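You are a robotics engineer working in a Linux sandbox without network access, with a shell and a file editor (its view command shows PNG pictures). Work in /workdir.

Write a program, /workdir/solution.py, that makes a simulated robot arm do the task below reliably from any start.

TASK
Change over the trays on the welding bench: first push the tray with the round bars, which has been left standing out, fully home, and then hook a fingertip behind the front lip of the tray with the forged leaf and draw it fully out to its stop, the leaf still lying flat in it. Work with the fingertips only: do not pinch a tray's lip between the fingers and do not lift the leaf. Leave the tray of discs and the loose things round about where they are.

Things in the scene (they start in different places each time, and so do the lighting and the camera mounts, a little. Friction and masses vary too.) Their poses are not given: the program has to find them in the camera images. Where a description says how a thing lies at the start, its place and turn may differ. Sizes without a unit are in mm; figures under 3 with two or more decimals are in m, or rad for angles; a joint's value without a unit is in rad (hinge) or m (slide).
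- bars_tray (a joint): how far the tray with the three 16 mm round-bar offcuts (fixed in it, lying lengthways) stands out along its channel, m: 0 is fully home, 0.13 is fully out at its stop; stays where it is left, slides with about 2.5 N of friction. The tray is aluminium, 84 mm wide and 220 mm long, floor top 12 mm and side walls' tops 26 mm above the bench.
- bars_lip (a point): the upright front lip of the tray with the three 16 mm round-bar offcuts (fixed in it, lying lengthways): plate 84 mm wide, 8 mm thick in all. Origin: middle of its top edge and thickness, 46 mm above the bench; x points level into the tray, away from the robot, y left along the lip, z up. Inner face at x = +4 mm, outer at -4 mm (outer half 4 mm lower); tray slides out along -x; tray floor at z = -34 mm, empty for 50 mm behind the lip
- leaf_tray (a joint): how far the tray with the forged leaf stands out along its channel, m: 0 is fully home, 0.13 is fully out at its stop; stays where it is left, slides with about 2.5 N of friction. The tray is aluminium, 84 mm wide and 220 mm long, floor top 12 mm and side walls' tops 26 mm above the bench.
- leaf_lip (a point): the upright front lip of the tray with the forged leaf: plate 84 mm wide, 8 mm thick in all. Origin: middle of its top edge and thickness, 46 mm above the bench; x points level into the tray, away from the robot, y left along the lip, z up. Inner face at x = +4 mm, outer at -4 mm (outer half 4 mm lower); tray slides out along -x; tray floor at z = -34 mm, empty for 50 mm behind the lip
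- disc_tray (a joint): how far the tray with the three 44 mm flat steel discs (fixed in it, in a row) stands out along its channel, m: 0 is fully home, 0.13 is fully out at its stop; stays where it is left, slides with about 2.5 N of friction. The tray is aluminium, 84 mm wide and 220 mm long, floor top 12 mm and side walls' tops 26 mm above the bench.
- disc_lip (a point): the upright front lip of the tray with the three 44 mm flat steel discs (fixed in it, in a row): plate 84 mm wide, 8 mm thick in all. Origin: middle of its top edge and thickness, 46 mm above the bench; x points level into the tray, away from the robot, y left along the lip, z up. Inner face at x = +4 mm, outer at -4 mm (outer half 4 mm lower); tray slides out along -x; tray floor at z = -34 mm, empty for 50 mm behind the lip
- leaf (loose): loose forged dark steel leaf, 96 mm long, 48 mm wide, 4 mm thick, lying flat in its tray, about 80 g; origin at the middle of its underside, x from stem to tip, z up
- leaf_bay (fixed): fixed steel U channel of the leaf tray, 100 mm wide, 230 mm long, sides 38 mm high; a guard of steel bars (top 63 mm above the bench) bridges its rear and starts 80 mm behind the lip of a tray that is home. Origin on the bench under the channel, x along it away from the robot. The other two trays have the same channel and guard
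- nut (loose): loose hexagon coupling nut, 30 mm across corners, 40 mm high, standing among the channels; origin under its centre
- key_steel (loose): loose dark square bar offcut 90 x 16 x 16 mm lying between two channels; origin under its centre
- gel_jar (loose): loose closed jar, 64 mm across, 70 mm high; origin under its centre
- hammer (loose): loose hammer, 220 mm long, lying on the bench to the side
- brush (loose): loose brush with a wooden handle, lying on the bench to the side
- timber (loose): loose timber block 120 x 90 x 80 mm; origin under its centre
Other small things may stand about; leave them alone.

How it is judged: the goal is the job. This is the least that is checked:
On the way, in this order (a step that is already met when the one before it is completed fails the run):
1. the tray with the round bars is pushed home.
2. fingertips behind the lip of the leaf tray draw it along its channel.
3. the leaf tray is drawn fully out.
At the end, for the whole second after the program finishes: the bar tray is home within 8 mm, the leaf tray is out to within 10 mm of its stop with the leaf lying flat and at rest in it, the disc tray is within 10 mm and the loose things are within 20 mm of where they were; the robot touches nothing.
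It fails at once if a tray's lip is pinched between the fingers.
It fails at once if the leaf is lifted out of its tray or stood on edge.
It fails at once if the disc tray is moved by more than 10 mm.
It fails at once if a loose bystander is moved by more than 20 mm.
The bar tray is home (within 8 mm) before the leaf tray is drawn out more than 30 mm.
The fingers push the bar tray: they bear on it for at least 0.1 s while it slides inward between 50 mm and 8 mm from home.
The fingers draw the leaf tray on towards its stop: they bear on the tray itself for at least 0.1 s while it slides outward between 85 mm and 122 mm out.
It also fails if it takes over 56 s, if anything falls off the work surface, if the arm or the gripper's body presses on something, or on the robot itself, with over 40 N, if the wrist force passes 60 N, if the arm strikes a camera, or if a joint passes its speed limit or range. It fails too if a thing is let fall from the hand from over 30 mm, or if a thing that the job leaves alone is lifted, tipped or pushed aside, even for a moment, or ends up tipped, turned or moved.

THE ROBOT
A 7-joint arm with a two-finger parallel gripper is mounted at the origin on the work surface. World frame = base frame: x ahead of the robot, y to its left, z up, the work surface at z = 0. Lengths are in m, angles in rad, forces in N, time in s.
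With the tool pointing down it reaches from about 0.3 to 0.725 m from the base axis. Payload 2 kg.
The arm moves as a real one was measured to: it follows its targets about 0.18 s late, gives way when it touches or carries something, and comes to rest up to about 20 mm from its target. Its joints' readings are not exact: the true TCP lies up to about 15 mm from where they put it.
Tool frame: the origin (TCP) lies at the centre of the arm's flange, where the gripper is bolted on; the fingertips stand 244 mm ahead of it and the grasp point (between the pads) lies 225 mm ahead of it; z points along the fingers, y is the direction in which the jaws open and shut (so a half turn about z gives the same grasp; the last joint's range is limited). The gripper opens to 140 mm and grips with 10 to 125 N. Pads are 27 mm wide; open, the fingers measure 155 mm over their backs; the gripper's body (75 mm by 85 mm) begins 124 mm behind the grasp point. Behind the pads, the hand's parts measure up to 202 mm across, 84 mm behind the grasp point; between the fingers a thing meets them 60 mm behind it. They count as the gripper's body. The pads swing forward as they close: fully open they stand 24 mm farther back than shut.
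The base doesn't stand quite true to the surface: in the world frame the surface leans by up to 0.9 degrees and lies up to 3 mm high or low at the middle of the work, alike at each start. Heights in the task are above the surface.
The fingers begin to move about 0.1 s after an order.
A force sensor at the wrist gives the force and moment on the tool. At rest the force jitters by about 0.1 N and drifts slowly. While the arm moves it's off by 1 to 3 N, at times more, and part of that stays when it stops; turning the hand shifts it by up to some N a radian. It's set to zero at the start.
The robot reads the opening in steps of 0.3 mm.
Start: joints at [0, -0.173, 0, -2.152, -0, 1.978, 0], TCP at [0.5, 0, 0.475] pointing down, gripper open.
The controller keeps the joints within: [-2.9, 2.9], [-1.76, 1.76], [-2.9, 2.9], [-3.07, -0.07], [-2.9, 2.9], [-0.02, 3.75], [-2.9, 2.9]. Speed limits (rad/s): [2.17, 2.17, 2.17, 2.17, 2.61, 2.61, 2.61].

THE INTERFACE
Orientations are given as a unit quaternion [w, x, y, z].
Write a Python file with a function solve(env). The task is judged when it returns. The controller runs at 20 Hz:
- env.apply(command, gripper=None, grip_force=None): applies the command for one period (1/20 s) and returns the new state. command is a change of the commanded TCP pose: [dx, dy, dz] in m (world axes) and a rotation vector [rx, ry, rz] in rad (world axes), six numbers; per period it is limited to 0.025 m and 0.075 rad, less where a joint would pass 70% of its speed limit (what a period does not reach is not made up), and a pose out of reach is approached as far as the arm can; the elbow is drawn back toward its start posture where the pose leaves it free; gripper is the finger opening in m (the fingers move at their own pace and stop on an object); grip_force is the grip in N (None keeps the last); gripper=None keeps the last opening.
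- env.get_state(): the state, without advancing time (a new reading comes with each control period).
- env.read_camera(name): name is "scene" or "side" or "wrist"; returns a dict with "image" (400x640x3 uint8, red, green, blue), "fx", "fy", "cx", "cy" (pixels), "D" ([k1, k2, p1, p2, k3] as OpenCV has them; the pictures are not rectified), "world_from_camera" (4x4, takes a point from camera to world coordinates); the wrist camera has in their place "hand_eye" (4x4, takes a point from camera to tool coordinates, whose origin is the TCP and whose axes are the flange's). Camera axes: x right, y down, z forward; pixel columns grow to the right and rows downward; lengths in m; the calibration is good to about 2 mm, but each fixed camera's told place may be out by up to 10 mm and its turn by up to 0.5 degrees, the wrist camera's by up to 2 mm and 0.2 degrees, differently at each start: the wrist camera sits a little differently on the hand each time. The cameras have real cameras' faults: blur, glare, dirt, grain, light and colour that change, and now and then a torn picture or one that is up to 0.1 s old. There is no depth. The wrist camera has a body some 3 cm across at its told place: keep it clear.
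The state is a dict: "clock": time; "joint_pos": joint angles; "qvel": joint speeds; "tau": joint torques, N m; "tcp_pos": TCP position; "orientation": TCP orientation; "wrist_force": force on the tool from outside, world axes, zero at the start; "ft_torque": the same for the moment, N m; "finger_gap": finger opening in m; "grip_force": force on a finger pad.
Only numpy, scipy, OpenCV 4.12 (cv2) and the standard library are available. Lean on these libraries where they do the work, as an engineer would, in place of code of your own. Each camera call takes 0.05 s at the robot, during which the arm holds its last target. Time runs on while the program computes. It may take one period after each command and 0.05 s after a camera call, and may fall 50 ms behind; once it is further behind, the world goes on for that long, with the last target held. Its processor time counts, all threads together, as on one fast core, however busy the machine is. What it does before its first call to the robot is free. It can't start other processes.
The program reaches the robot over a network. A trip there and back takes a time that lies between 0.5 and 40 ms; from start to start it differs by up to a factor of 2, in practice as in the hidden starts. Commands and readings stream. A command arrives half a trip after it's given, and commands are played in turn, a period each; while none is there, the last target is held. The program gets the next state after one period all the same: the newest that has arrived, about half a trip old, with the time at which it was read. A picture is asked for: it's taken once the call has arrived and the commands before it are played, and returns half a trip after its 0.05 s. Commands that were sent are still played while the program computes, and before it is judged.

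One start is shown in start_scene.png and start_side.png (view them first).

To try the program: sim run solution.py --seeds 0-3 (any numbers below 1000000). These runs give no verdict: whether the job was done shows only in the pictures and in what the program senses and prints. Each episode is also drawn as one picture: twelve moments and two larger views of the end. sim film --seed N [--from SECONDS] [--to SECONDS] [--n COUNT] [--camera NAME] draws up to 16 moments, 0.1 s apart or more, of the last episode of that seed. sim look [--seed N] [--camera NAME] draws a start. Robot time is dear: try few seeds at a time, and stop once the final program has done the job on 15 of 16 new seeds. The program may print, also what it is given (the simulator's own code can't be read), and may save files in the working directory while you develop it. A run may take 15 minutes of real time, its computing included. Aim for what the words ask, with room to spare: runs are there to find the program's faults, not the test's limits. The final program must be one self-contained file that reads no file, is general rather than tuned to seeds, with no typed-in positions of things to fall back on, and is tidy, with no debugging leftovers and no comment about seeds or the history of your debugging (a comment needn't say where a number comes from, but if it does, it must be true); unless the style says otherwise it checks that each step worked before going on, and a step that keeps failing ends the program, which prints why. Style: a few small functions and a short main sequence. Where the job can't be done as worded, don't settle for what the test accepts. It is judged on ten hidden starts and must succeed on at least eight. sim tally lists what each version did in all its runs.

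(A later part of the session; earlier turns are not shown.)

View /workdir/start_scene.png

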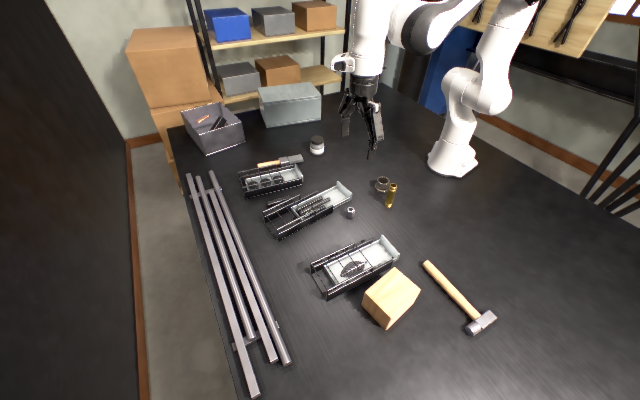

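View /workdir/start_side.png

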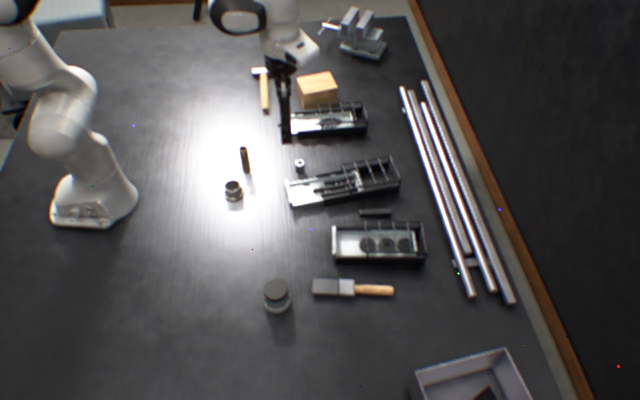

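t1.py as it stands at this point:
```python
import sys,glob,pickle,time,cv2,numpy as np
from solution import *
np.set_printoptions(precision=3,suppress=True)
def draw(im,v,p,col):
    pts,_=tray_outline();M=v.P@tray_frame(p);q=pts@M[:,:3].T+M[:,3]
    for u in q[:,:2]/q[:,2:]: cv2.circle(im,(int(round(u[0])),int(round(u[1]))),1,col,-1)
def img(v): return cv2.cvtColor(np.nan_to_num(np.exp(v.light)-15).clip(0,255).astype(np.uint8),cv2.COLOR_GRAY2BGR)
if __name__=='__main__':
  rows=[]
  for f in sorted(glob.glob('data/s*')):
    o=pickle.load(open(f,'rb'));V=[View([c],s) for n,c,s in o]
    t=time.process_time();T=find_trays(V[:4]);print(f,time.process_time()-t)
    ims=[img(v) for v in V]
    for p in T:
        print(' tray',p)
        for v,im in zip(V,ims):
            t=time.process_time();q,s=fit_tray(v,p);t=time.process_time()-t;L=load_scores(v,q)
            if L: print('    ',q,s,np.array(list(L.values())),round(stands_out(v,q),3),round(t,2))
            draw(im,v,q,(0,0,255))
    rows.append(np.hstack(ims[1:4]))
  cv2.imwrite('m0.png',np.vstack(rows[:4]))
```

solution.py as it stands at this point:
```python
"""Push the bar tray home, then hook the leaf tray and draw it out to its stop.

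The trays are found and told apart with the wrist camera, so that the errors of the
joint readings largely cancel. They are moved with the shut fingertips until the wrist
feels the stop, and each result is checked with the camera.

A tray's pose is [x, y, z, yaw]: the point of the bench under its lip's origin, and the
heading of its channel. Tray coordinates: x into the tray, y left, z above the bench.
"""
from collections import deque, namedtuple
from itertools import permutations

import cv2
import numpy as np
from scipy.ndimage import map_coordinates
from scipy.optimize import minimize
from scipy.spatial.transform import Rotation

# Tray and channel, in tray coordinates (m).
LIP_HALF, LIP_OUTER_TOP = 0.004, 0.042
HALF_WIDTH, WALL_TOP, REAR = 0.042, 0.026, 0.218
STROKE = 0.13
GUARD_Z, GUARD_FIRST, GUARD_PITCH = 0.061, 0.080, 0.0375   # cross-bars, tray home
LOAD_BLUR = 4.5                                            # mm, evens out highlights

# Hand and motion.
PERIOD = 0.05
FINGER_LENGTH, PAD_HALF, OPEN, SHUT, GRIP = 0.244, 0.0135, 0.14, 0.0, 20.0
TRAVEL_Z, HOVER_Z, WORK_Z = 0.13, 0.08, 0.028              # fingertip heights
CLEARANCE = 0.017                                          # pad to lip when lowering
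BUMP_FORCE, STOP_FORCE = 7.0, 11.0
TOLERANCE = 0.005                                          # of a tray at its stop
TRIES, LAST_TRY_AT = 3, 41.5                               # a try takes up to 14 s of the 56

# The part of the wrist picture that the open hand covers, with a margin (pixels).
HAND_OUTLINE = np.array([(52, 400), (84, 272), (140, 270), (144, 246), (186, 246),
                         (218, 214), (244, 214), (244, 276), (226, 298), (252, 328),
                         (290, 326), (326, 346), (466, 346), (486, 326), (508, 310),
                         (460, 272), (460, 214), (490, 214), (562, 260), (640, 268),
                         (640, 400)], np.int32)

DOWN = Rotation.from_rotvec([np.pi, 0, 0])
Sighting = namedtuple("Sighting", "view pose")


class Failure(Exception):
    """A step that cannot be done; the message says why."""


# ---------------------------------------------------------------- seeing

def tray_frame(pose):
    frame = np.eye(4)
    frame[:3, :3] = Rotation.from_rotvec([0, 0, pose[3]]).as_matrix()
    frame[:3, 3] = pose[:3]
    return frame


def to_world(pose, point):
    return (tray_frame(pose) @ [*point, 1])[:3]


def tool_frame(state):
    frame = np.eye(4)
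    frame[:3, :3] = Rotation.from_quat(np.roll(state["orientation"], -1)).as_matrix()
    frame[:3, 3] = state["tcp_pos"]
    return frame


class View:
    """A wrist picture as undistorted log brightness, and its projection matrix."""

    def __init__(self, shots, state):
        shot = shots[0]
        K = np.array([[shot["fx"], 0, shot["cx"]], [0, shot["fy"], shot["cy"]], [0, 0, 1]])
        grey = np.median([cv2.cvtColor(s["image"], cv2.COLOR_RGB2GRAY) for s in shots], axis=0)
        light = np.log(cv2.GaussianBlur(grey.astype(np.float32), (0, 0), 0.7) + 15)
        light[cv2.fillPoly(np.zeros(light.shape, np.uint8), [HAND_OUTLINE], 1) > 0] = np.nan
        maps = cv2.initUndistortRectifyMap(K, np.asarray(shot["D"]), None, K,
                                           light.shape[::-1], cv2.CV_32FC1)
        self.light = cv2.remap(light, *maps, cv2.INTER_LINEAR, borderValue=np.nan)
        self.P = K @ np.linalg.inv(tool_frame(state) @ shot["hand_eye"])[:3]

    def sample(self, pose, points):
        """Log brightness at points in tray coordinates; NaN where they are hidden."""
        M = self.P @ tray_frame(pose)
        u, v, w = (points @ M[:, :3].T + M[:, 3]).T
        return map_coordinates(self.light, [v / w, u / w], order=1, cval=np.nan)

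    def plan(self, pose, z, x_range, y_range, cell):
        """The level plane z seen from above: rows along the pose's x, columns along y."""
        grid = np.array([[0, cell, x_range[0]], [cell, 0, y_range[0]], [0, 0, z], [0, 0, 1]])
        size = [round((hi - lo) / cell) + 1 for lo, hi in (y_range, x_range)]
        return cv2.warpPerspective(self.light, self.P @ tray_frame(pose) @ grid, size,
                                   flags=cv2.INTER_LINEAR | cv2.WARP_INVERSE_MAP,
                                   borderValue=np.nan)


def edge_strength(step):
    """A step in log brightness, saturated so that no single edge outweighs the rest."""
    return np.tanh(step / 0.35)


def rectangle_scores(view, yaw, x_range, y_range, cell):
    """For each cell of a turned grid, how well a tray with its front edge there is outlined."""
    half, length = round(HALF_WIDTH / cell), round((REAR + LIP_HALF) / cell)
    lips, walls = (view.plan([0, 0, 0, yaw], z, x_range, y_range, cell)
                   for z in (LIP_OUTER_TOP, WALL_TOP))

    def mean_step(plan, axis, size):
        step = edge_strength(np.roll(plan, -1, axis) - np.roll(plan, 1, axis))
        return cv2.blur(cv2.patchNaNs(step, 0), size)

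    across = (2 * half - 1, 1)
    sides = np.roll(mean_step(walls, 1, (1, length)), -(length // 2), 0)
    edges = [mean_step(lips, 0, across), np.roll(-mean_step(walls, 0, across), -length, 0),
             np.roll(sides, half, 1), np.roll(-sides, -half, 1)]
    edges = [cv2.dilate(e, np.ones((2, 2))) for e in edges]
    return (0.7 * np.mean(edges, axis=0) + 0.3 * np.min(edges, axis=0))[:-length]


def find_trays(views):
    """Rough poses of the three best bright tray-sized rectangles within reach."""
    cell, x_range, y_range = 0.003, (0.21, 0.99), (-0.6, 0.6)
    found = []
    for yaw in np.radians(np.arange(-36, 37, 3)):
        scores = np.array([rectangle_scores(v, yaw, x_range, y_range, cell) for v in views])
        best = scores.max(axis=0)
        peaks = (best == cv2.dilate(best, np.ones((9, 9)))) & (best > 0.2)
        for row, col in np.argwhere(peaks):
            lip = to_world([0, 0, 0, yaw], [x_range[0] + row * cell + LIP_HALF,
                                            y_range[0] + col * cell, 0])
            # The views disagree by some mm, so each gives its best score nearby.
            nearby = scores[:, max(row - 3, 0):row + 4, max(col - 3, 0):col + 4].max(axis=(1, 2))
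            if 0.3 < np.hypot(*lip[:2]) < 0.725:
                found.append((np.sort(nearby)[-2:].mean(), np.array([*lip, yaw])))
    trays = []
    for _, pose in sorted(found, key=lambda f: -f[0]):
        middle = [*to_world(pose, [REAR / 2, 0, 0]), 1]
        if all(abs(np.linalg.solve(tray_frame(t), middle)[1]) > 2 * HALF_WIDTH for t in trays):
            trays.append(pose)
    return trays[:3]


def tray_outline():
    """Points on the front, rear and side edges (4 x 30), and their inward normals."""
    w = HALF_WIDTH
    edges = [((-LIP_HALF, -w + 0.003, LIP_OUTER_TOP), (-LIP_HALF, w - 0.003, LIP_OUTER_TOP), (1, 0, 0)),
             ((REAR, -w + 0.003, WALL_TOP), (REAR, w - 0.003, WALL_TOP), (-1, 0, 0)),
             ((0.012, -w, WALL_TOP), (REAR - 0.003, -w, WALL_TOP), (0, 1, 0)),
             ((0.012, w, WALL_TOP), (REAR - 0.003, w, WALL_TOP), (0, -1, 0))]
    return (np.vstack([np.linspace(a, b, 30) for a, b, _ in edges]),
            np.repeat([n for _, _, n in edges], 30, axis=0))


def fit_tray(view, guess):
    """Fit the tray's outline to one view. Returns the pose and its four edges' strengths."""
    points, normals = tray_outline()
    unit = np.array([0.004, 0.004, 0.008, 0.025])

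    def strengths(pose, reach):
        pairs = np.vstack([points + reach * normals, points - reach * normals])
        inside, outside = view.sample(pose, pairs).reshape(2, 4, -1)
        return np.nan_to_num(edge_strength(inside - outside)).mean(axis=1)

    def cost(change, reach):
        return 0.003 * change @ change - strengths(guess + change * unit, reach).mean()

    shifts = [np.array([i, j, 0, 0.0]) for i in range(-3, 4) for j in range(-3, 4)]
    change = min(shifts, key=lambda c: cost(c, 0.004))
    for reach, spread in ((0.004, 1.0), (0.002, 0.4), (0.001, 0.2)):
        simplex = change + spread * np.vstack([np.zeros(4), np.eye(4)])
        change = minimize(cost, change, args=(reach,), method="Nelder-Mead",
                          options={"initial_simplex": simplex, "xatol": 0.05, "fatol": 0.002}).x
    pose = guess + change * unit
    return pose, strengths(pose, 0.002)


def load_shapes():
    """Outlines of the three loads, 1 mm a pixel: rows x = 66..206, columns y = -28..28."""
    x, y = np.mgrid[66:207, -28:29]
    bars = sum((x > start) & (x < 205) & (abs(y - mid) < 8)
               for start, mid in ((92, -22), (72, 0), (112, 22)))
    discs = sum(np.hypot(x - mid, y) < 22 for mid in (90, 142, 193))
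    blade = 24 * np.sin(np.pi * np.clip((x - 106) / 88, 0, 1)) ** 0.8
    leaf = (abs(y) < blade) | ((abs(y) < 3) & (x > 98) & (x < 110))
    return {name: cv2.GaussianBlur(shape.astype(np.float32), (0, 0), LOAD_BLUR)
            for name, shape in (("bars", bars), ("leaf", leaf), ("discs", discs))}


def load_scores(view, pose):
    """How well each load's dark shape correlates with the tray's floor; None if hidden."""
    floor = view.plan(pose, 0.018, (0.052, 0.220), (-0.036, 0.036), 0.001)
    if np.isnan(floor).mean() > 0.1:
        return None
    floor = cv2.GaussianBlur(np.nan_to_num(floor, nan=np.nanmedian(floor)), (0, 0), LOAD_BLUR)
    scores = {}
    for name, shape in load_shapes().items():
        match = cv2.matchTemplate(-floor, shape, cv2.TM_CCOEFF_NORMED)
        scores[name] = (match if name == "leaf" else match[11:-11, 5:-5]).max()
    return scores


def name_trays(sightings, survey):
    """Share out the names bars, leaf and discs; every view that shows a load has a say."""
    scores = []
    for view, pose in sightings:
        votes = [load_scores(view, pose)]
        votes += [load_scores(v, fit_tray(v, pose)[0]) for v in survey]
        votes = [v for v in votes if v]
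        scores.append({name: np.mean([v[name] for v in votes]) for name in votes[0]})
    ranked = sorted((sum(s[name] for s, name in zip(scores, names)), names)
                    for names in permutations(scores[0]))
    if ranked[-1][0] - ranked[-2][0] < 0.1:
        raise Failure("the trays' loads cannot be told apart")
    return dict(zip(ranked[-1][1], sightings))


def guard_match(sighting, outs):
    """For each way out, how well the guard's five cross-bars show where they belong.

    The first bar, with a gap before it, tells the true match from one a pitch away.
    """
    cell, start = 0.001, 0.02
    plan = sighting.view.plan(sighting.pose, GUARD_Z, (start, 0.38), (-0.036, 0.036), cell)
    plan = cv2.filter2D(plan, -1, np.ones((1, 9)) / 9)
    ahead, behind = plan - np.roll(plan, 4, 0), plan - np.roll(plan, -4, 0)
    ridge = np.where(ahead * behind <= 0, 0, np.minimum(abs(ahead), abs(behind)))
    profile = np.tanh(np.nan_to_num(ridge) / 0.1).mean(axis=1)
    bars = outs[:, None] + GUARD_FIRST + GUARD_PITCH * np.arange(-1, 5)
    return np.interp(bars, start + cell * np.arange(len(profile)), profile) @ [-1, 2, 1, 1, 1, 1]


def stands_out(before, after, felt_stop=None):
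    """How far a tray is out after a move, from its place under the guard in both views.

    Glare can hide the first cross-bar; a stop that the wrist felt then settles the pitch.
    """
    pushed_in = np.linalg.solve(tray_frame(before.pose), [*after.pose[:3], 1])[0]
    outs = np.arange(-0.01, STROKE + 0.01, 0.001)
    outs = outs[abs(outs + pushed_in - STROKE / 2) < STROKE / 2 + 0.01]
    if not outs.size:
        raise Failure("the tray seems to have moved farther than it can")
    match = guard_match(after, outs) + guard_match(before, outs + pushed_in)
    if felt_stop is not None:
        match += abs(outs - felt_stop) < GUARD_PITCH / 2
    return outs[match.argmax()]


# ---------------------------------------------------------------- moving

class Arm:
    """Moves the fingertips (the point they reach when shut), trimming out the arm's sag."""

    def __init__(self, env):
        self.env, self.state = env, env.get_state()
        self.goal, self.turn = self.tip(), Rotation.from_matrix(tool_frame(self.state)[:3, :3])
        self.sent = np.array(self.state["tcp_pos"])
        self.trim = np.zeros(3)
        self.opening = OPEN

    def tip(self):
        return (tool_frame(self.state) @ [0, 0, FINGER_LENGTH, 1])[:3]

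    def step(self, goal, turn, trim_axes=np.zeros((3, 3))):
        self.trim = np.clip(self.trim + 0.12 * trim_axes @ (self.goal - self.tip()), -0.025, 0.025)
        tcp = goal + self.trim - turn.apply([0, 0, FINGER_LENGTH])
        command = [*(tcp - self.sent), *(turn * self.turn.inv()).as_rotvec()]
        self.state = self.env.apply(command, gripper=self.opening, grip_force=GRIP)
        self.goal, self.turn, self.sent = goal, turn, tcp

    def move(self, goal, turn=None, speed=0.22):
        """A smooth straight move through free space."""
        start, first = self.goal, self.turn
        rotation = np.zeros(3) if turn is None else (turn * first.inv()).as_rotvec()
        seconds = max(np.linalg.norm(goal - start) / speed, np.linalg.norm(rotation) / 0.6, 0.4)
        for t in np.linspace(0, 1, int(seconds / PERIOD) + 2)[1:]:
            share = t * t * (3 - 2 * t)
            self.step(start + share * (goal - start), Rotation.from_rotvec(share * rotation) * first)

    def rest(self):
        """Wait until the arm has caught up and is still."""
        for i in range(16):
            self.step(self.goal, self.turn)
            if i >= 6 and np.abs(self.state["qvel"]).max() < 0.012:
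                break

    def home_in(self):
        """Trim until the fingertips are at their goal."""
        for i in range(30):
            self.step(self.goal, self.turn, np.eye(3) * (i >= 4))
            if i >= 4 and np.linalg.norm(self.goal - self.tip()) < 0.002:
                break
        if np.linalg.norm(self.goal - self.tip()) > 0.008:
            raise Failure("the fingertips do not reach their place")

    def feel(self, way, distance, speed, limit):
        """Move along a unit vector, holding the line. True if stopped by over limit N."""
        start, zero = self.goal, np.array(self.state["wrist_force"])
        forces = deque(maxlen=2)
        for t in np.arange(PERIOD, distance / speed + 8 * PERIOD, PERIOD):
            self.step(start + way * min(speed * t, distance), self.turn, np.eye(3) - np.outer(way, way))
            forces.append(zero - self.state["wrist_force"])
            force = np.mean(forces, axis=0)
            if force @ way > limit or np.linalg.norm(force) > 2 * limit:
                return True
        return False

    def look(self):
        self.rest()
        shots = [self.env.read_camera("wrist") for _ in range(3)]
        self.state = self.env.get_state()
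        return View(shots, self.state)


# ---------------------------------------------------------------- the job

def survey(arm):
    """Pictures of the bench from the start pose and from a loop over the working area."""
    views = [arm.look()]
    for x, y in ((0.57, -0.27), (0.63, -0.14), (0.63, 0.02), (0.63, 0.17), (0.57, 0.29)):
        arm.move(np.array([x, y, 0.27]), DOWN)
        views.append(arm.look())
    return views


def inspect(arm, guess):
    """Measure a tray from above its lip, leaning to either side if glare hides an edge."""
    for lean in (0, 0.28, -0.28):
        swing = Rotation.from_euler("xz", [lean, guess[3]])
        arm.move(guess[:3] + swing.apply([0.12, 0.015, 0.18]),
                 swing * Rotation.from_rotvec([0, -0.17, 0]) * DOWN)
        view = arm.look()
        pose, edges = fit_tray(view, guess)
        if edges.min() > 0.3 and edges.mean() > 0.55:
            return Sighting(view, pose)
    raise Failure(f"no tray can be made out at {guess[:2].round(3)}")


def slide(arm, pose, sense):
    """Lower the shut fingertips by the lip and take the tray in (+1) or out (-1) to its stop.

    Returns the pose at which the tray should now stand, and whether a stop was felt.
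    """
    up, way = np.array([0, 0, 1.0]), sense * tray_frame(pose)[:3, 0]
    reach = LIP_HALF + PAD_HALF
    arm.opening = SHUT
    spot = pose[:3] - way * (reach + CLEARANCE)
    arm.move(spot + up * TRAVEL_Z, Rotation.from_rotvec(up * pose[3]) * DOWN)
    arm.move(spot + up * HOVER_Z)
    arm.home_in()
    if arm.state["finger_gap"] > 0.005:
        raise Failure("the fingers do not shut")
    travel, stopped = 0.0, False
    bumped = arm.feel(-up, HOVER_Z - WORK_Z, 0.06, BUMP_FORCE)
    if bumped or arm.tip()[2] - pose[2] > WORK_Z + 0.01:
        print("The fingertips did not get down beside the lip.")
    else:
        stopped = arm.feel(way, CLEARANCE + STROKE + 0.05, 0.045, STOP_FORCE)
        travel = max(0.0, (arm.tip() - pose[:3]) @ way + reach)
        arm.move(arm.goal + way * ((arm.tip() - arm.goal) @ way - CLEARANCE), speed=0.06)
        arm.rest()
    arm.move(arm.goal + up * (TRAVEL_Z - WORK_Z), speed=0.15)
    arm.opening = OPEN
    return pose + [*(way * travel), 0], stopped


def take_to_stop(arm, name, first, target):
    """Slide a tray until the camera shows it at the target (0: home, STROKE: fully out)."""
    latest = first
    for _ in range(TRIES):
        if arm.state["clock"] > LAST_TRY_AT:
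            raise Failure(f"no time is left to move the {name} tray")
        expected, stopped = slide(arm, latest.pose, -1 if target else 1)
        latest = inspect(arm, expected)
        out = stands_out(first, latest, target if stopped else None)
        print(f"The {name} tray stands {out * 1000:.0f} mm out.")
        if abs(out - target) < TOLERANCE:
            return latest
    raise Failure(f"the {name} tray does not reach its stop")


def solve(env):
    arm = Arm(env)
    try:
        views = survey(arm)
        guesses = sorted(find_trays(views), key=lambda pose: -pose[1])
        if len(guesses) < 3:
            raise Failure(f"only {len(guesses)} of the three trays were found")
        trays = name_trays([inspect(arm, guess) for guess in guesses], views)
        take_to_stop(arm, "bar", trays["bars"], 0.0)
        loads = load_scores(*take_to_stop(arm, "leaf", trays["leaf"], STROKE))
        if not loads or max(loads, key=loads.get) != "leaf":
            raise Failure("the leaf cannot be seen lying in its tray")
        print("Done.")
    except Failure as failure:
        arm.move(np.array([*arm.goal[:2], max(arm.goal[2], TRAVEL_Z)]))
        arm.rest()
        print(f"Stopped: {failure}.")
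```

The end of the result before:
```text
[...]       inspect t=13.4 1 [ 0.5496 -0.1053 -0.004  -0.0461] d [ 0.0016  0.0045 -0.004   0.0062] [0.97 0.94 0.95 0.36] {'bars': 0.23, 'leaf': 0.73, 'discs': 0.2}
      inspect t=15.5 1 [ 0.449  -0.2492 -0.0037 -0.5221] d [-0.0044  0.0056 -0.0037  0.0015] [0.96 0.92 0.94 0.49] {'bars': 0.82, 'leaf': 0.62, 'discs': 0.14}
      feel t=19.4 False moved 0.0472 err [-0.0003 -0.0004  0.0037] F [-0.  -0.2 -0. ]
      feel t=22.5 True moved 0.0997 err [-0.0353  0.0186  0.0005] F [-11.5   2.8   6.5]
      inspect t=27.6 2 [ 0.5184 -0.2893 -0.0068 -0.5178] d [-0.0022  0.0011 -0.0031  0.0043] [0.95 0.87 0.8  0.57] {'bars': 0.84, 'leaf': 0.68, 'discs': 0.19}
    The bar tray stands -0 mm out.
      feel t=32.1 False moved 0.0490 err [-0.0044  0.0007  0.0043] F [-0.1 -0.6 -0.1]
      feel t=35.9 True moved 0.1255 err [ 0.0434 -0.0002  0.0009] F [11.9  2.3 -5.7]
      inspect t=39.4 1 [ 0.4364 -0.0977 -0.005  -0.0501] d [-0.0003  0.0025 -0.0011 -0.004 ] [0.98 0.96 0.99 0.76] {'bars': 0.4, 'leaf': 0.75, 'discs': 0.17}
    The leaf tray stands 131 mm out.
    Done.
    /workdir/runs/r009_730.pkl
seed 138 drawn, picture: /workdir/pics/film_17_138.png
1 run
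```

```bash
cd /workdir; cat > show2.py <<'E'
from t1 import *
rows=[]
for k in sys.argv[1:]:
  L=pickle.load(open(glob.glob('runs/r%03d*'%int(k))[0],'rb'))
  V=[View(*v) for v in L['views']];ims=[img(v) for v in V]
  for i,g,p in L['fits']: draw(ims[i],V[i],p,(0,200,0))
  ims=[cv2.resize(i[:330,230:430],None,fx=1.4,fy=1.4) for i in ims[6:]];ims+=[ims[0]*0]*7
  rows.append(np.hstack(ims[:7]))
  F=[Sighting(V[i],p) for i,g,p in L['fits']]
  for x in F[:3]:
    print(k,[np.array(list(s.values())).round(2) for s in [load_scores(*x)]+[load_scores(v,fit_tray(v,x.pose)[0]) for v in V[:6]] if s])
cv2.imwrite('m0.png',np.vstack(rows))
E
python3 show2.py 6 7 9
```

View /workdir/m0.png

```text
6 [array([0.86, 0.55, 0.23], dtype=float32), array([0.87, 0.53, 0.17], dtype=float32), array([0.89, 0.5 , 0.12], dtype=float32), array([0.87, 0.54, 0.12], dtype=float32), array([0.84, 0.61, 0.17], dtype=float32)]
6 [array([-0.08,  0.26,  0.77], dtype=float32), array([-0.06,  0.36,  0.82], dtype=float32), array([-0.06,  0.31,  0.75], dtype=float32)]
6 [array([-0.12,  0.24,  0.32], dtype=float32), array([-0.17,  0.16,  0.31], dtype=float32)]
7 [array([ 0.31,  0.8 , -0.06], dtype=float32), array([0.34, 0.9 , 0.05], dtype=float32), array([ 0.36,  0.81, -0.03], dtype=float32)]
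7 [array([0.71, 0.45, 0.13], dtype=float32), array([0.84, 0.54, 0.14], dtype=float32), array([0.71, 0.49, 0.19], dtype=float32)]
7 [array([0.37, 0.4 , 0.72], dtype=float32), array([0.23, 0.47, 0.76], dtype=float32)]
9 [array([-0.03,  0.39,  0.93], dtype=float32), array([0.06, 0.4 , 0.91], dtype=float32)]
9 [array([0.23, 0.73, 0.2 ], dtype=float32), array([0.26, 0.75, 0.16], dtype=float32), array([0.25, 0.79, 0.14], dtype=float32), array([0.15, 0.62, 0.17], dtype=float32)]
9 [array([0.82, 0.62, 0.14], dtype=float32), array([0.73, 0.6 , 0.21], dtype=float32), array([0.83, 0.63, 0.11], dtype=float32), array([0.72, 0.62, 0.15], dtype=float32), array([0.72, 0.58, 0.21], dtype=float32)]
```

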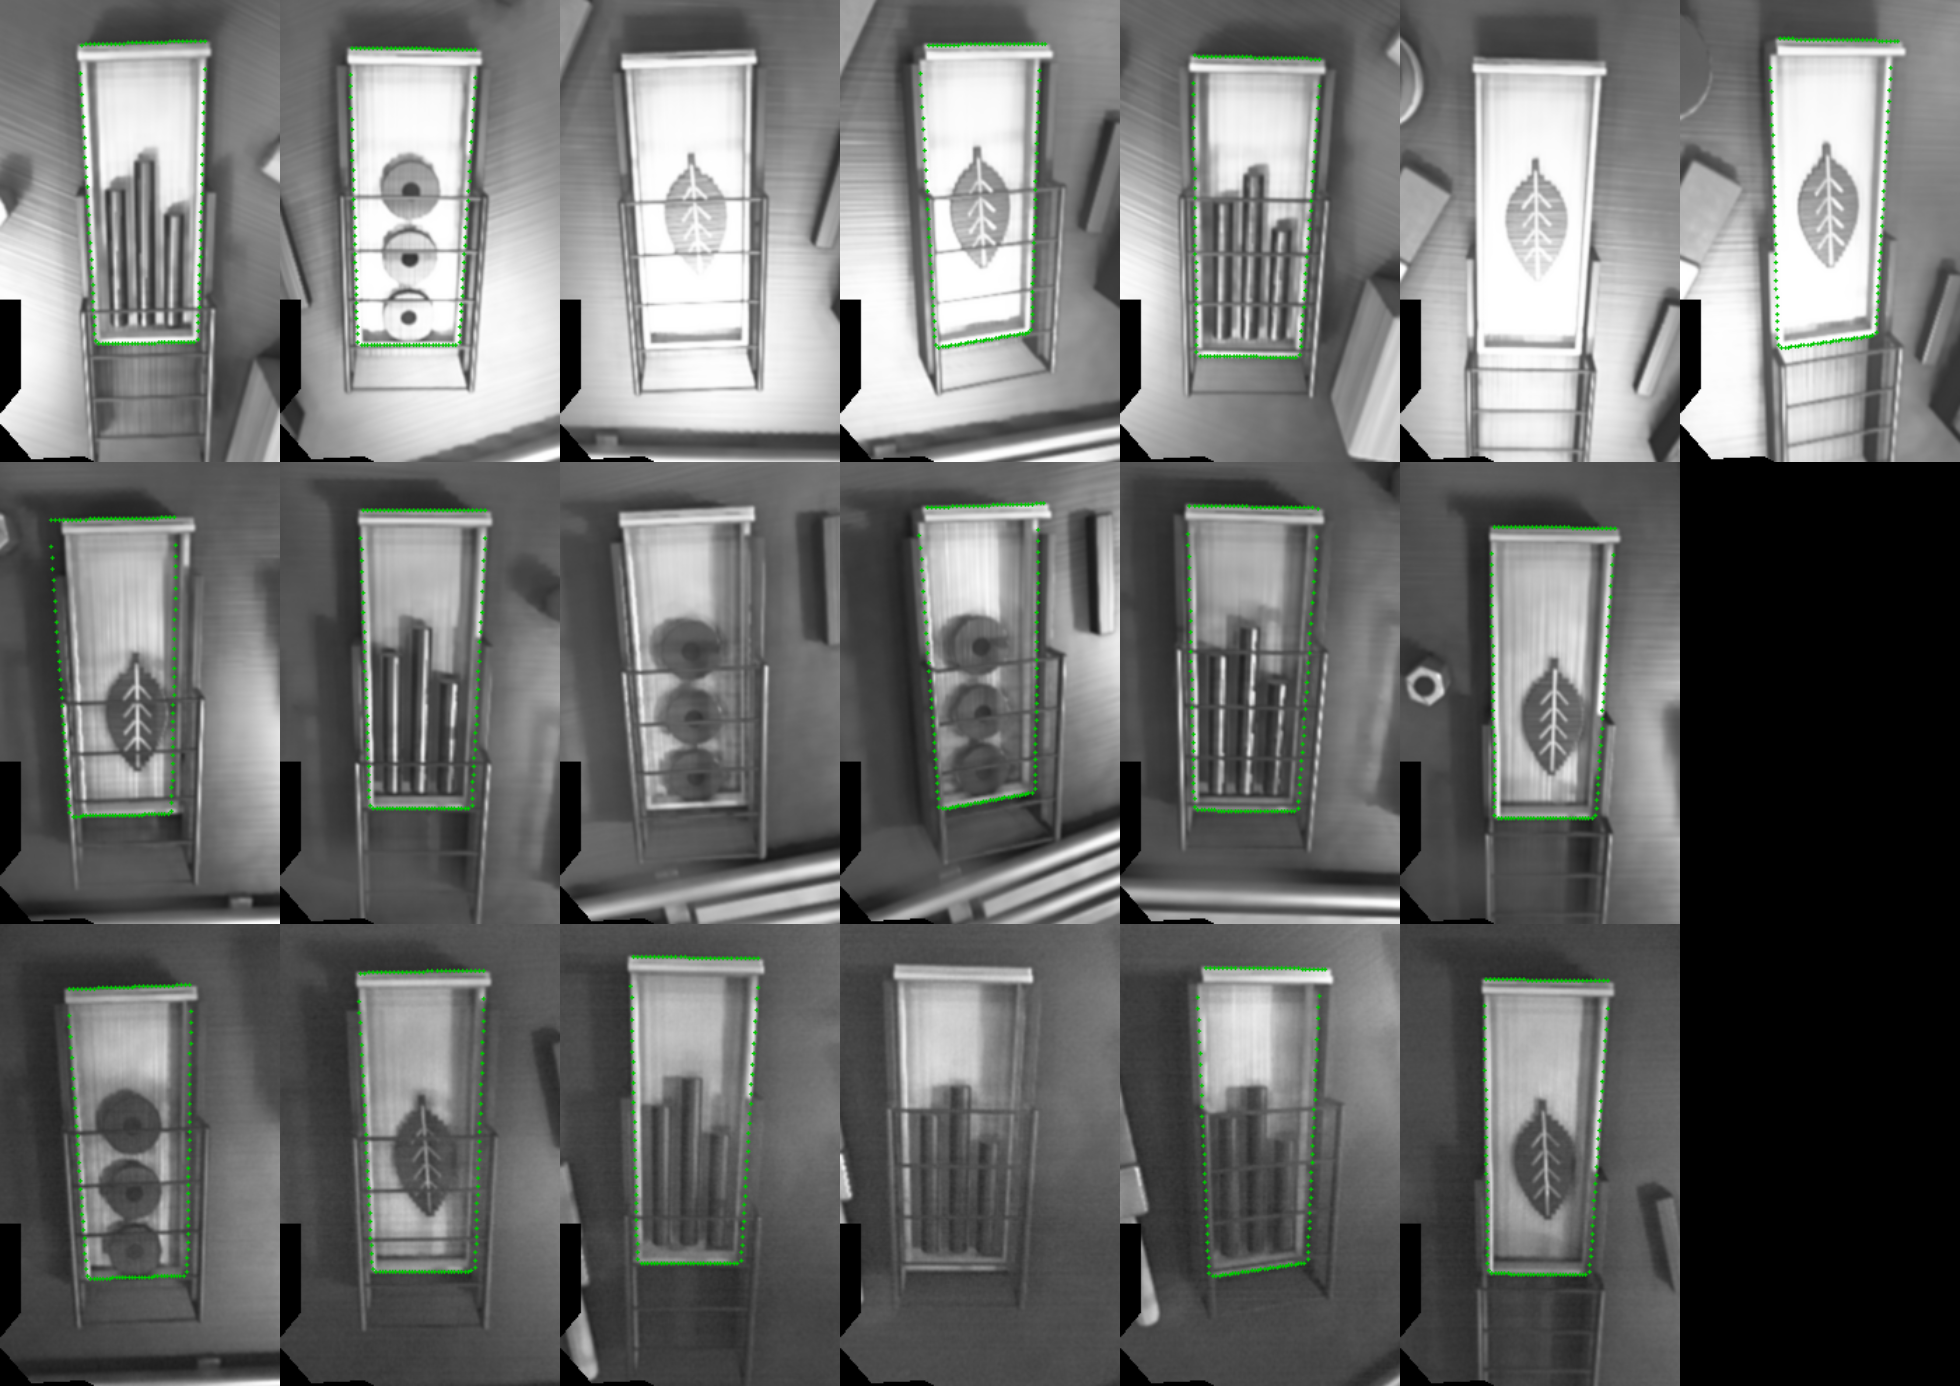

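```bash
cd /workdir; python3 - <<'E'
s=open('solution.py').read()
a=s.index('def tray_outline');b=s.index('def fit_tray')
s=s[:a]+'''def tray_outline():
    """Points on the front, the rear, both sides and both lip ends; their inward normals."""
    w = HALF_WIDTH - 0.003
    edges = [((-LIP_HALF, -w, LIP_OUTER_TOP), (-LIP_HALF, w, LIP_OUTER_TOP), (1, 0, 0)),
             ((REAR, -w, WALL_TOP), (REAR, w, WALL_TOP), (-1, 0, 0))]
    for side in (-1, 1):
        y, inward = side * HALF_WIDTH, (0, -side, 0)
        edges += [((0.012, y, WALL_TOP), (REAR - 0.003, y, WALL_TOP), inward),
                  ((-0.002, y, LIP_OUTER_TOP), (0.003, y, LIP_TOP), inward)]
    return (np.vstack([np.linspace(a, b, 30) for a, b, _ in edges]),
            np.repeat([n for _, _, n in edges], 30, axis=0))


'''+s[b:]
s=s.replace("reshape(2, 4, -1)","reshape(2, 6, -1)").replace("its four edges'","its six edges'")
s=s.replace("LIP_HALF, LIP_OUTER_TOP = 0.004, 0.042","LIP_HALF, LIP_TOP, LIP_OUTER_TOP = 0.004, 0.046, 0.042")
s=s.replace("(0.052, 0.220), (-0.036","(0.016, 0.220), (-0.036").replace('''        scores[name] = (match if name == "leaf" else match[11:-11, 5:-5]).max()''','''        # The leaf is loose; the other loads are fixed in their trays.
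        scores[name] = (match if name == "leaf" else match[47:54, 5:12]).max()''')
s=s.replace("np.arange(-36, 37, 3)","np.arange(-42, 43, 3)").replace("(0.21, 0.99), (-0.6, 0.6)","(0.18, 0.99), (-0.66, 0.66)")
s=s.replace('''    for lean in (0, 0.28, -0.28):
''','''    tries = []
    for lean in (0, 0.28, -0.28):
''').replace('''        if edges.min() > 0.3 and edges.mean() > 0.55:
            return Sighting(view, pose)
    raise Failure(f"no tray can be made out at {guess[:2].round(3)}")
''','''        if edges[:2].min() > 0.3 and edges.mean() > 0.55:
            return Sighting(view, pose)
        tries.append((edges.mean(), Sighting(view, pose)))
    clarity, best = max(tries, key=lambda t: t[0])
    if clarity < 0.45:
        raise Failure(f"no tray can be made out at {guess[:2].round(3)}")
    return best
''')
open('solution.py','w').write(s)
E
cat > t4.py <<'E'
from t1 import *
ims=[]
for f in sorted(glob.glob('runs/*'))[int(sys.argv[1]):]:
    L=pickle.load(open(f,'rb'));V=[View(*v) for v in L['views']];last=5
    for i,g,p in L['fits']:
      for j in range(last+1,i+1):
        q,e=fit_tray(V[j],g);print(f[5:9],j,(q-p)*1e3,e.round(2),np.array(list(load_scores(V[j],q).values())).round(2))
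        im=img(V[j]);draw(im,V[j],q,(0,200,0));ims.append(im[:290,250:410])
      last=i
while len(ims)%12: ims.append(ims[0]*0)
cv2.imwrite('m0.png',np.vstack([np.hstack(ims[i:i+12]) for i in range(0,len(ims),12)]))
E
python3 t4.py 0; python3 t2.py | grep false
```

View /workdir/m0.png

```text
r000 6 [-0.053  0.397  0.853 -4.564] [0.77 0.58 0.7  0.78 0.74 0.76] [0.08 0.65 0.96]
r000 7 [-0.086  0.015  0.889 -0.342] [0.78 0.94 0.83 0.79 0.6  0.65] [0.28 0.95 0.09]
r000 8 [ 0.085  0.257  0.616 -2.094] [0.77 0.93 0.9  0.62 0.75 0.73] [0.83 0.66 0.16]
r000 9 [-0.029  0.721  0.926 -4.313] [0.79 0.94 0.88 0.76 0.61 0.84] [0.87 0.67 0.1 ]
r000 10 [-0.032  0.133  0.307 -0.46 ] [0.83 0.95 0.94 0.85 0.72 0.63] [0.27 0.96 0.14]
r001 6 [ 0.36   0.495 -0.428 -3.18 ] [0.97 0.91 0.99 0.99 0.99 0.98] [0.87 0.68 0.06]
r001 7 [ 0.277  0.74  -0.396 -3.816] [0.97 0.6  0.98 0.99 0.89 0.98] [0.2  0.91 0.15]
r001 8 [ 0.114  0.611  0.05  -4.016] [0.99 0.98 0.97 1.   0.58 0.99] [-0.05  0.71  0.93]
r001 9 [ 0.156  0.275  0.052 -2.269] [0.99 0.88 0.98 1.   0.96 0.99] [0.81 0.69 0.03]
r001 10 [ 0.108  0.278 -0.145 -2.227] [0.95 0.78 0.99 0.99 0.97 0.98] [0.22 0.92 0.17]
r002 6 [ 0.187  0.292 -0.019 -2.398] [0.78 0.94 0.85 0.88 0.73 0.82] [0.25 0.92 0.16]
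r002 7 [-0.089  0.346  0.203 -2.762] [0.96 0.93 0.94 0.98 0.88 0.96] [-0.04  0.7   0.92]
r002 8 [ 0.047  0.483  0.044 -2.659] [0.94 0.98 0.97 0.98 0.76 0.94] [0.82 0.61 0.13]
r002 9 [-0.121  0.365  0.473 -2.093] [0.96 0.88 0.93 0.98 0.72 0.94] [0.8  0.62 0.13]
r002 10 [ 0.316  0.17  -0.361 -1.909] [0.89 0.84 0.9  0.97 0.89 0.89] [0.06 0.84 0.17]
r003 6 [-0.172  0.334  0.277 -2.796] [0.8  0.97 0.75 0.54 0.91 0.88] [0.86 0.65 0.14]
r003 7 [-0.068  0.14   0.622 -1.369] [0.74 0.92 0.66 0.41 0.81 0.9 ] [0.18 0.92 0.19]
r003 8 [ 0.123  0.208  1.642 -1.284] [0.55 0.52 0.71 0.23 0.8  0.78] [0.07 0.67 0.8 ]
r003 9 [-0.307  0.283  0.96  -3.509] [0.76 0.97 0.66 0.59 0.83 0.89] [0.88 0.6  0.05]
r003 10 [-0.031  0.233  0.42  -1.659] [0.72 0.89 0.66 0.36 0.92 0.81] [0.15 0.94 0.24]
r004 6 [-0.071  0.255  0.285 -1.129] [0.97 0.89 0.81 0.95 0.98 0.99] [0.72 0.59 0.28]
r004 7 [ 0.017  0.144  0.33  -0.668] [0.98 0.96 0.61 0.94 0.94 0.99] [ 0.42  0.87 -0.01]
r004 8 [-4.129  0.182  7.101  1.141] [0.97 0.92 0.78 0.95 0.94 0.98] [-0.18  0.71  0.86]
r004 9 [-0.038 -0.085  0.095  0.911] [0.98 0.87 0.54 0.98 0.96 1.  ] [0.72 0.56 0.29]
r004 10 [ 0.005  0.25   0.235 -1.774] [0.97 0.95 0.86 0.96 0.99 0.99] [0.43 0.89 0.1 ]
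r005 6 [-0.174  0.433 -0.052 -2.764] [0.98 0.94 0.98 0.98 0.99 0.98] [0.84 0.61 0.16]
r006 6 [-0.084  0.532 -0.089 -2.924] [0.98 0.95 0.97 0.97 0.99 0.97] [0.86 0.62 0.23]
r006 7 [ 0.095  0.219  0.057 -1.907] [0.99 0.62 0.98 1.   0.98 0.93] [-0.08  0.72  0.77]
r006 8 [ 1.707 -1.38   4.234 -7.242] [0.98 0.38 0.95 0.99 0.97 0.98] [-0.15  0.87  0.34]
r006 9 [-0.019  0.321  0.211 -2.405] [0.97 0.79 0.82 0.98 0.94 0.84] [-0.13  0.91  0.32]
r006 10 [-0.091  0.034  0.472 -0.277] [0.99 0.91 0.92 0.98 0.97 0.99] [0.86 0.6  0.1 ]
r006 11 [ 2.82  -0.25   3.476 -0.718] [0.97 0.13 0.97 0.93 0.97 0.95] [-0.19  0.89  0.29]
r006 12 [-0.018  0.344  0.058 -2.698] [0.89 0.52 0.73 0.98 0.96 0.84] [-0.16  0.94  0.29]
r007 6 [-0.062  9.221  0.582  4.645] [0.98 0.97 0.97 1.   0.26 0.95] [ 0.29  0.81 -0.03]
r007 7 [-0.098  0.501  0.316 -3.206] [0.98 0.94 0.99 0.99 0.56 0.94] [0.7  0.53 0.12]
r007 8 [ 1.832 -1.148  5.459 -6.372] [0.99 0.98 0.96 1.   0.22 0.98] [0.04 0.64 0.84]
r007 9 [ 0.005  0.16   0.094 -0.983] [0.98 0.95 0.91 0.98 0.71 0.94] [0.37 0.61 0.71]
r007 10 [ 0.006  0.318  0.258 -2.907] [0.98 0.87 0.94 1.   0.3  0.97] [0.7  0.52 0.13]
r007 11 [ 0.107 -0.041 -0.153 -0.131] [0.98 0.97 0.99 1.   0.77 0.95] [0.34 0.85 0.11]
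r008 6 [-0.047  0.212  0.61  -1.806] [0.98 0.99 0.89 0.99 0.77 0.94] [0.37 0.92 0.05]
r008 7 [-0.028 -0.039  0.376 -0.121] [0.99 0.99 0.95 0.99 0.49 0.99] [0.14 0.67 0.91]
r008 8 [-0.074 -0.086  0.534 -0.204] [0.99 0.99 0.99 0.99 0.89 0.99] [0.86 0.63 0.14]
r008 9 [-0.237  0.084  0.546 -1.111] [0.99 0.98 0.96 0.99 0.62 1.  ] [0.89 0.63 0.1 ]
r008 10 [-0.12   0.148  0.429 -0.614] [0.98 0.99 0.98 1.   0.89 0.93] [0.36 0.95 0.12]
r009 6 [-0.358  0.793  1.27  -6.304] [0.98 0.32 0.96 0.99 0.55 0.94] [-0.03  0.66  0.93]
r009 7 [-0.035  0.702  0.752 -5.447] [0.97 0.94 0.95 0.99 0.34 0.96] [0.23 0.86 0.2 ]
r009 8 [ 0.095  0.323  0.382 -2.305] [0.96 0.92 0.94 0.99 0.49 0.97] [0.82 0.62 0.13]
r009 9 [ 1.726 -1.313  5.105 -9.324] [0.97 0.94 0.88 0.99 0.25 0.98] [0.81 0.69 0.17]
r009 10 [-0.048  0.294  0.356 -2.628] [0.95 0.86 0.79 0.99 0.57 0.95] [0.84 0.68 0.19]
r009 11 [ 0.075  0.499  0.491 -3.404] [0.98 0.96 0.98 0.99 0.76 0.96] [0.4  0.84 0.18]
data/s1_916167.pkl 0.48 [0.879 0.722 0.644] [0.416 0.341 0.395] false 0.26 [ 0.511 -0.026  0.314] [0.58  0.17  0.314] [ 0.606 -0.206 -0.052]
data/s2_488950.pkl 0.51 [0.744 0.69  0.631] [0.41  0.373 0.316] false 0.00 [ 0.429  0.258 -0.314] [ 0.582 -0.064 -0.105] [ 0.579 -0.199 -0.052]
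data/s3_488786.pkl 0.49 [0.857 0.814 0.688] [0.422 0.384 0.366] false 0.25 [ 0.49   0.098 -0.052] [ 0.59  -0.143 -0.262] [ 0.508  0.309 -0.209]
data/s4_958749.pkl 0.49 [0.842 0.639 0.561] [0.499 0.307 0.32 ] false 0.19 [0.482 0.049 0.157] [0.578 0.232 0.052] [ 0.553 -0.299 -0.052]
data/s5_495051.pkl 0.5 [0.738 0.555 0.465] [0.389 0.441 0.299] false 0.22 [ 0.513 -0.001  0.209] [ 0.551  0.268 -0.105] [ 0.375 -0.232  0.105]
data/s6_187482.pkl 0.51 [0.758 0.657 0.629] [0.346 0.362 0.362] false 0.22 [ 0.462 -0.216 -0.157] [ 0.62  -0.007  0.052] [0.538 0.261 0.   ]
runs/r000_143.pkl 0.76 [0.721 0.699 0.663] [0.32  0.323 0.392] false 0.24 [ 0.5   -0.26  -0.314] [ 0.604  0.149 -0.052] [ 0.537 -0.017  0.052]
runs/r001_698.pkl 0.74 [0.841 0.643 0.582] [0.377 0.313 0.361] false 0.18 [ 0.531  0.274 -0.262] [ 0.571 -0.203 -0.262] [ 0.551  0.07  -0.052]
runs/r002_784.pkl 0.7 [0.607 0.544 0.541] [0.297 0.313 0.329] false 0.21 [ 0.554 -0.227 -0.052] [ 0.64  -0.036  0.   ] [ 0.599  0.212 -0.105]
runs/r003_350.pkl 0.74 [0.825 0.638 0.396] [0.342 0.312 0.277] false 0.24 [0.456 0.202 0.314] [ 0.571 -0.051  0.   ] [ 0.609 -0.301 -0.367]
runs/r004_808.pkl 0.75 [0.873 0.665 0.644] [0.303 0.345 0.398] false 0.28 [0.51  0.177 0.262] [ 0.567 -0.204 -0.052] [ 0.571 -0.015 -0.052]
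runs/r005_765.pkl 0.75 [0.72 0.6  0.47] [0.314 0.302 0.331] false 0.22 [0.417 0.15  0.419] [ 0.569  0.006 -0.367] [ 0.588 -0.249  0.052]
runs/r006_631.pkl 0.73 [0.656 0.604 0.57 ] [0.32  0.392 0.305] false 0.26 [ 0.572  0.005 -0.367] [0.421 0.148 0.419] [ 0.582 -0.249  0.052]
runs/r007_279.pkl 0.69 [0.697 0.687 0.394] [0.375 0.378 0.26 ] false 0.25 [0.598 0.183 0.   ] [ 0.54  -0.017  0.052] [ 0.624 -0.231 -0.209]
runs/r008_894.pkl 0.7 [0.835 0.741 0.602] [0.498 0.382 0.316] false 0.22 [ 0.557  0.27  -0.105] [ 0.511 -0.002  0.209] [ 0.373 -0.238  0.105]
runs/r009_730.pkl 0.72 [0.787 0.667 0.549] [0.351 0.361 0.353] false 0.24 [ 0.453 -0.255 -0.524] [ 0.548 -0.11  -0.052] [0.601 0.21  0.   ]
```

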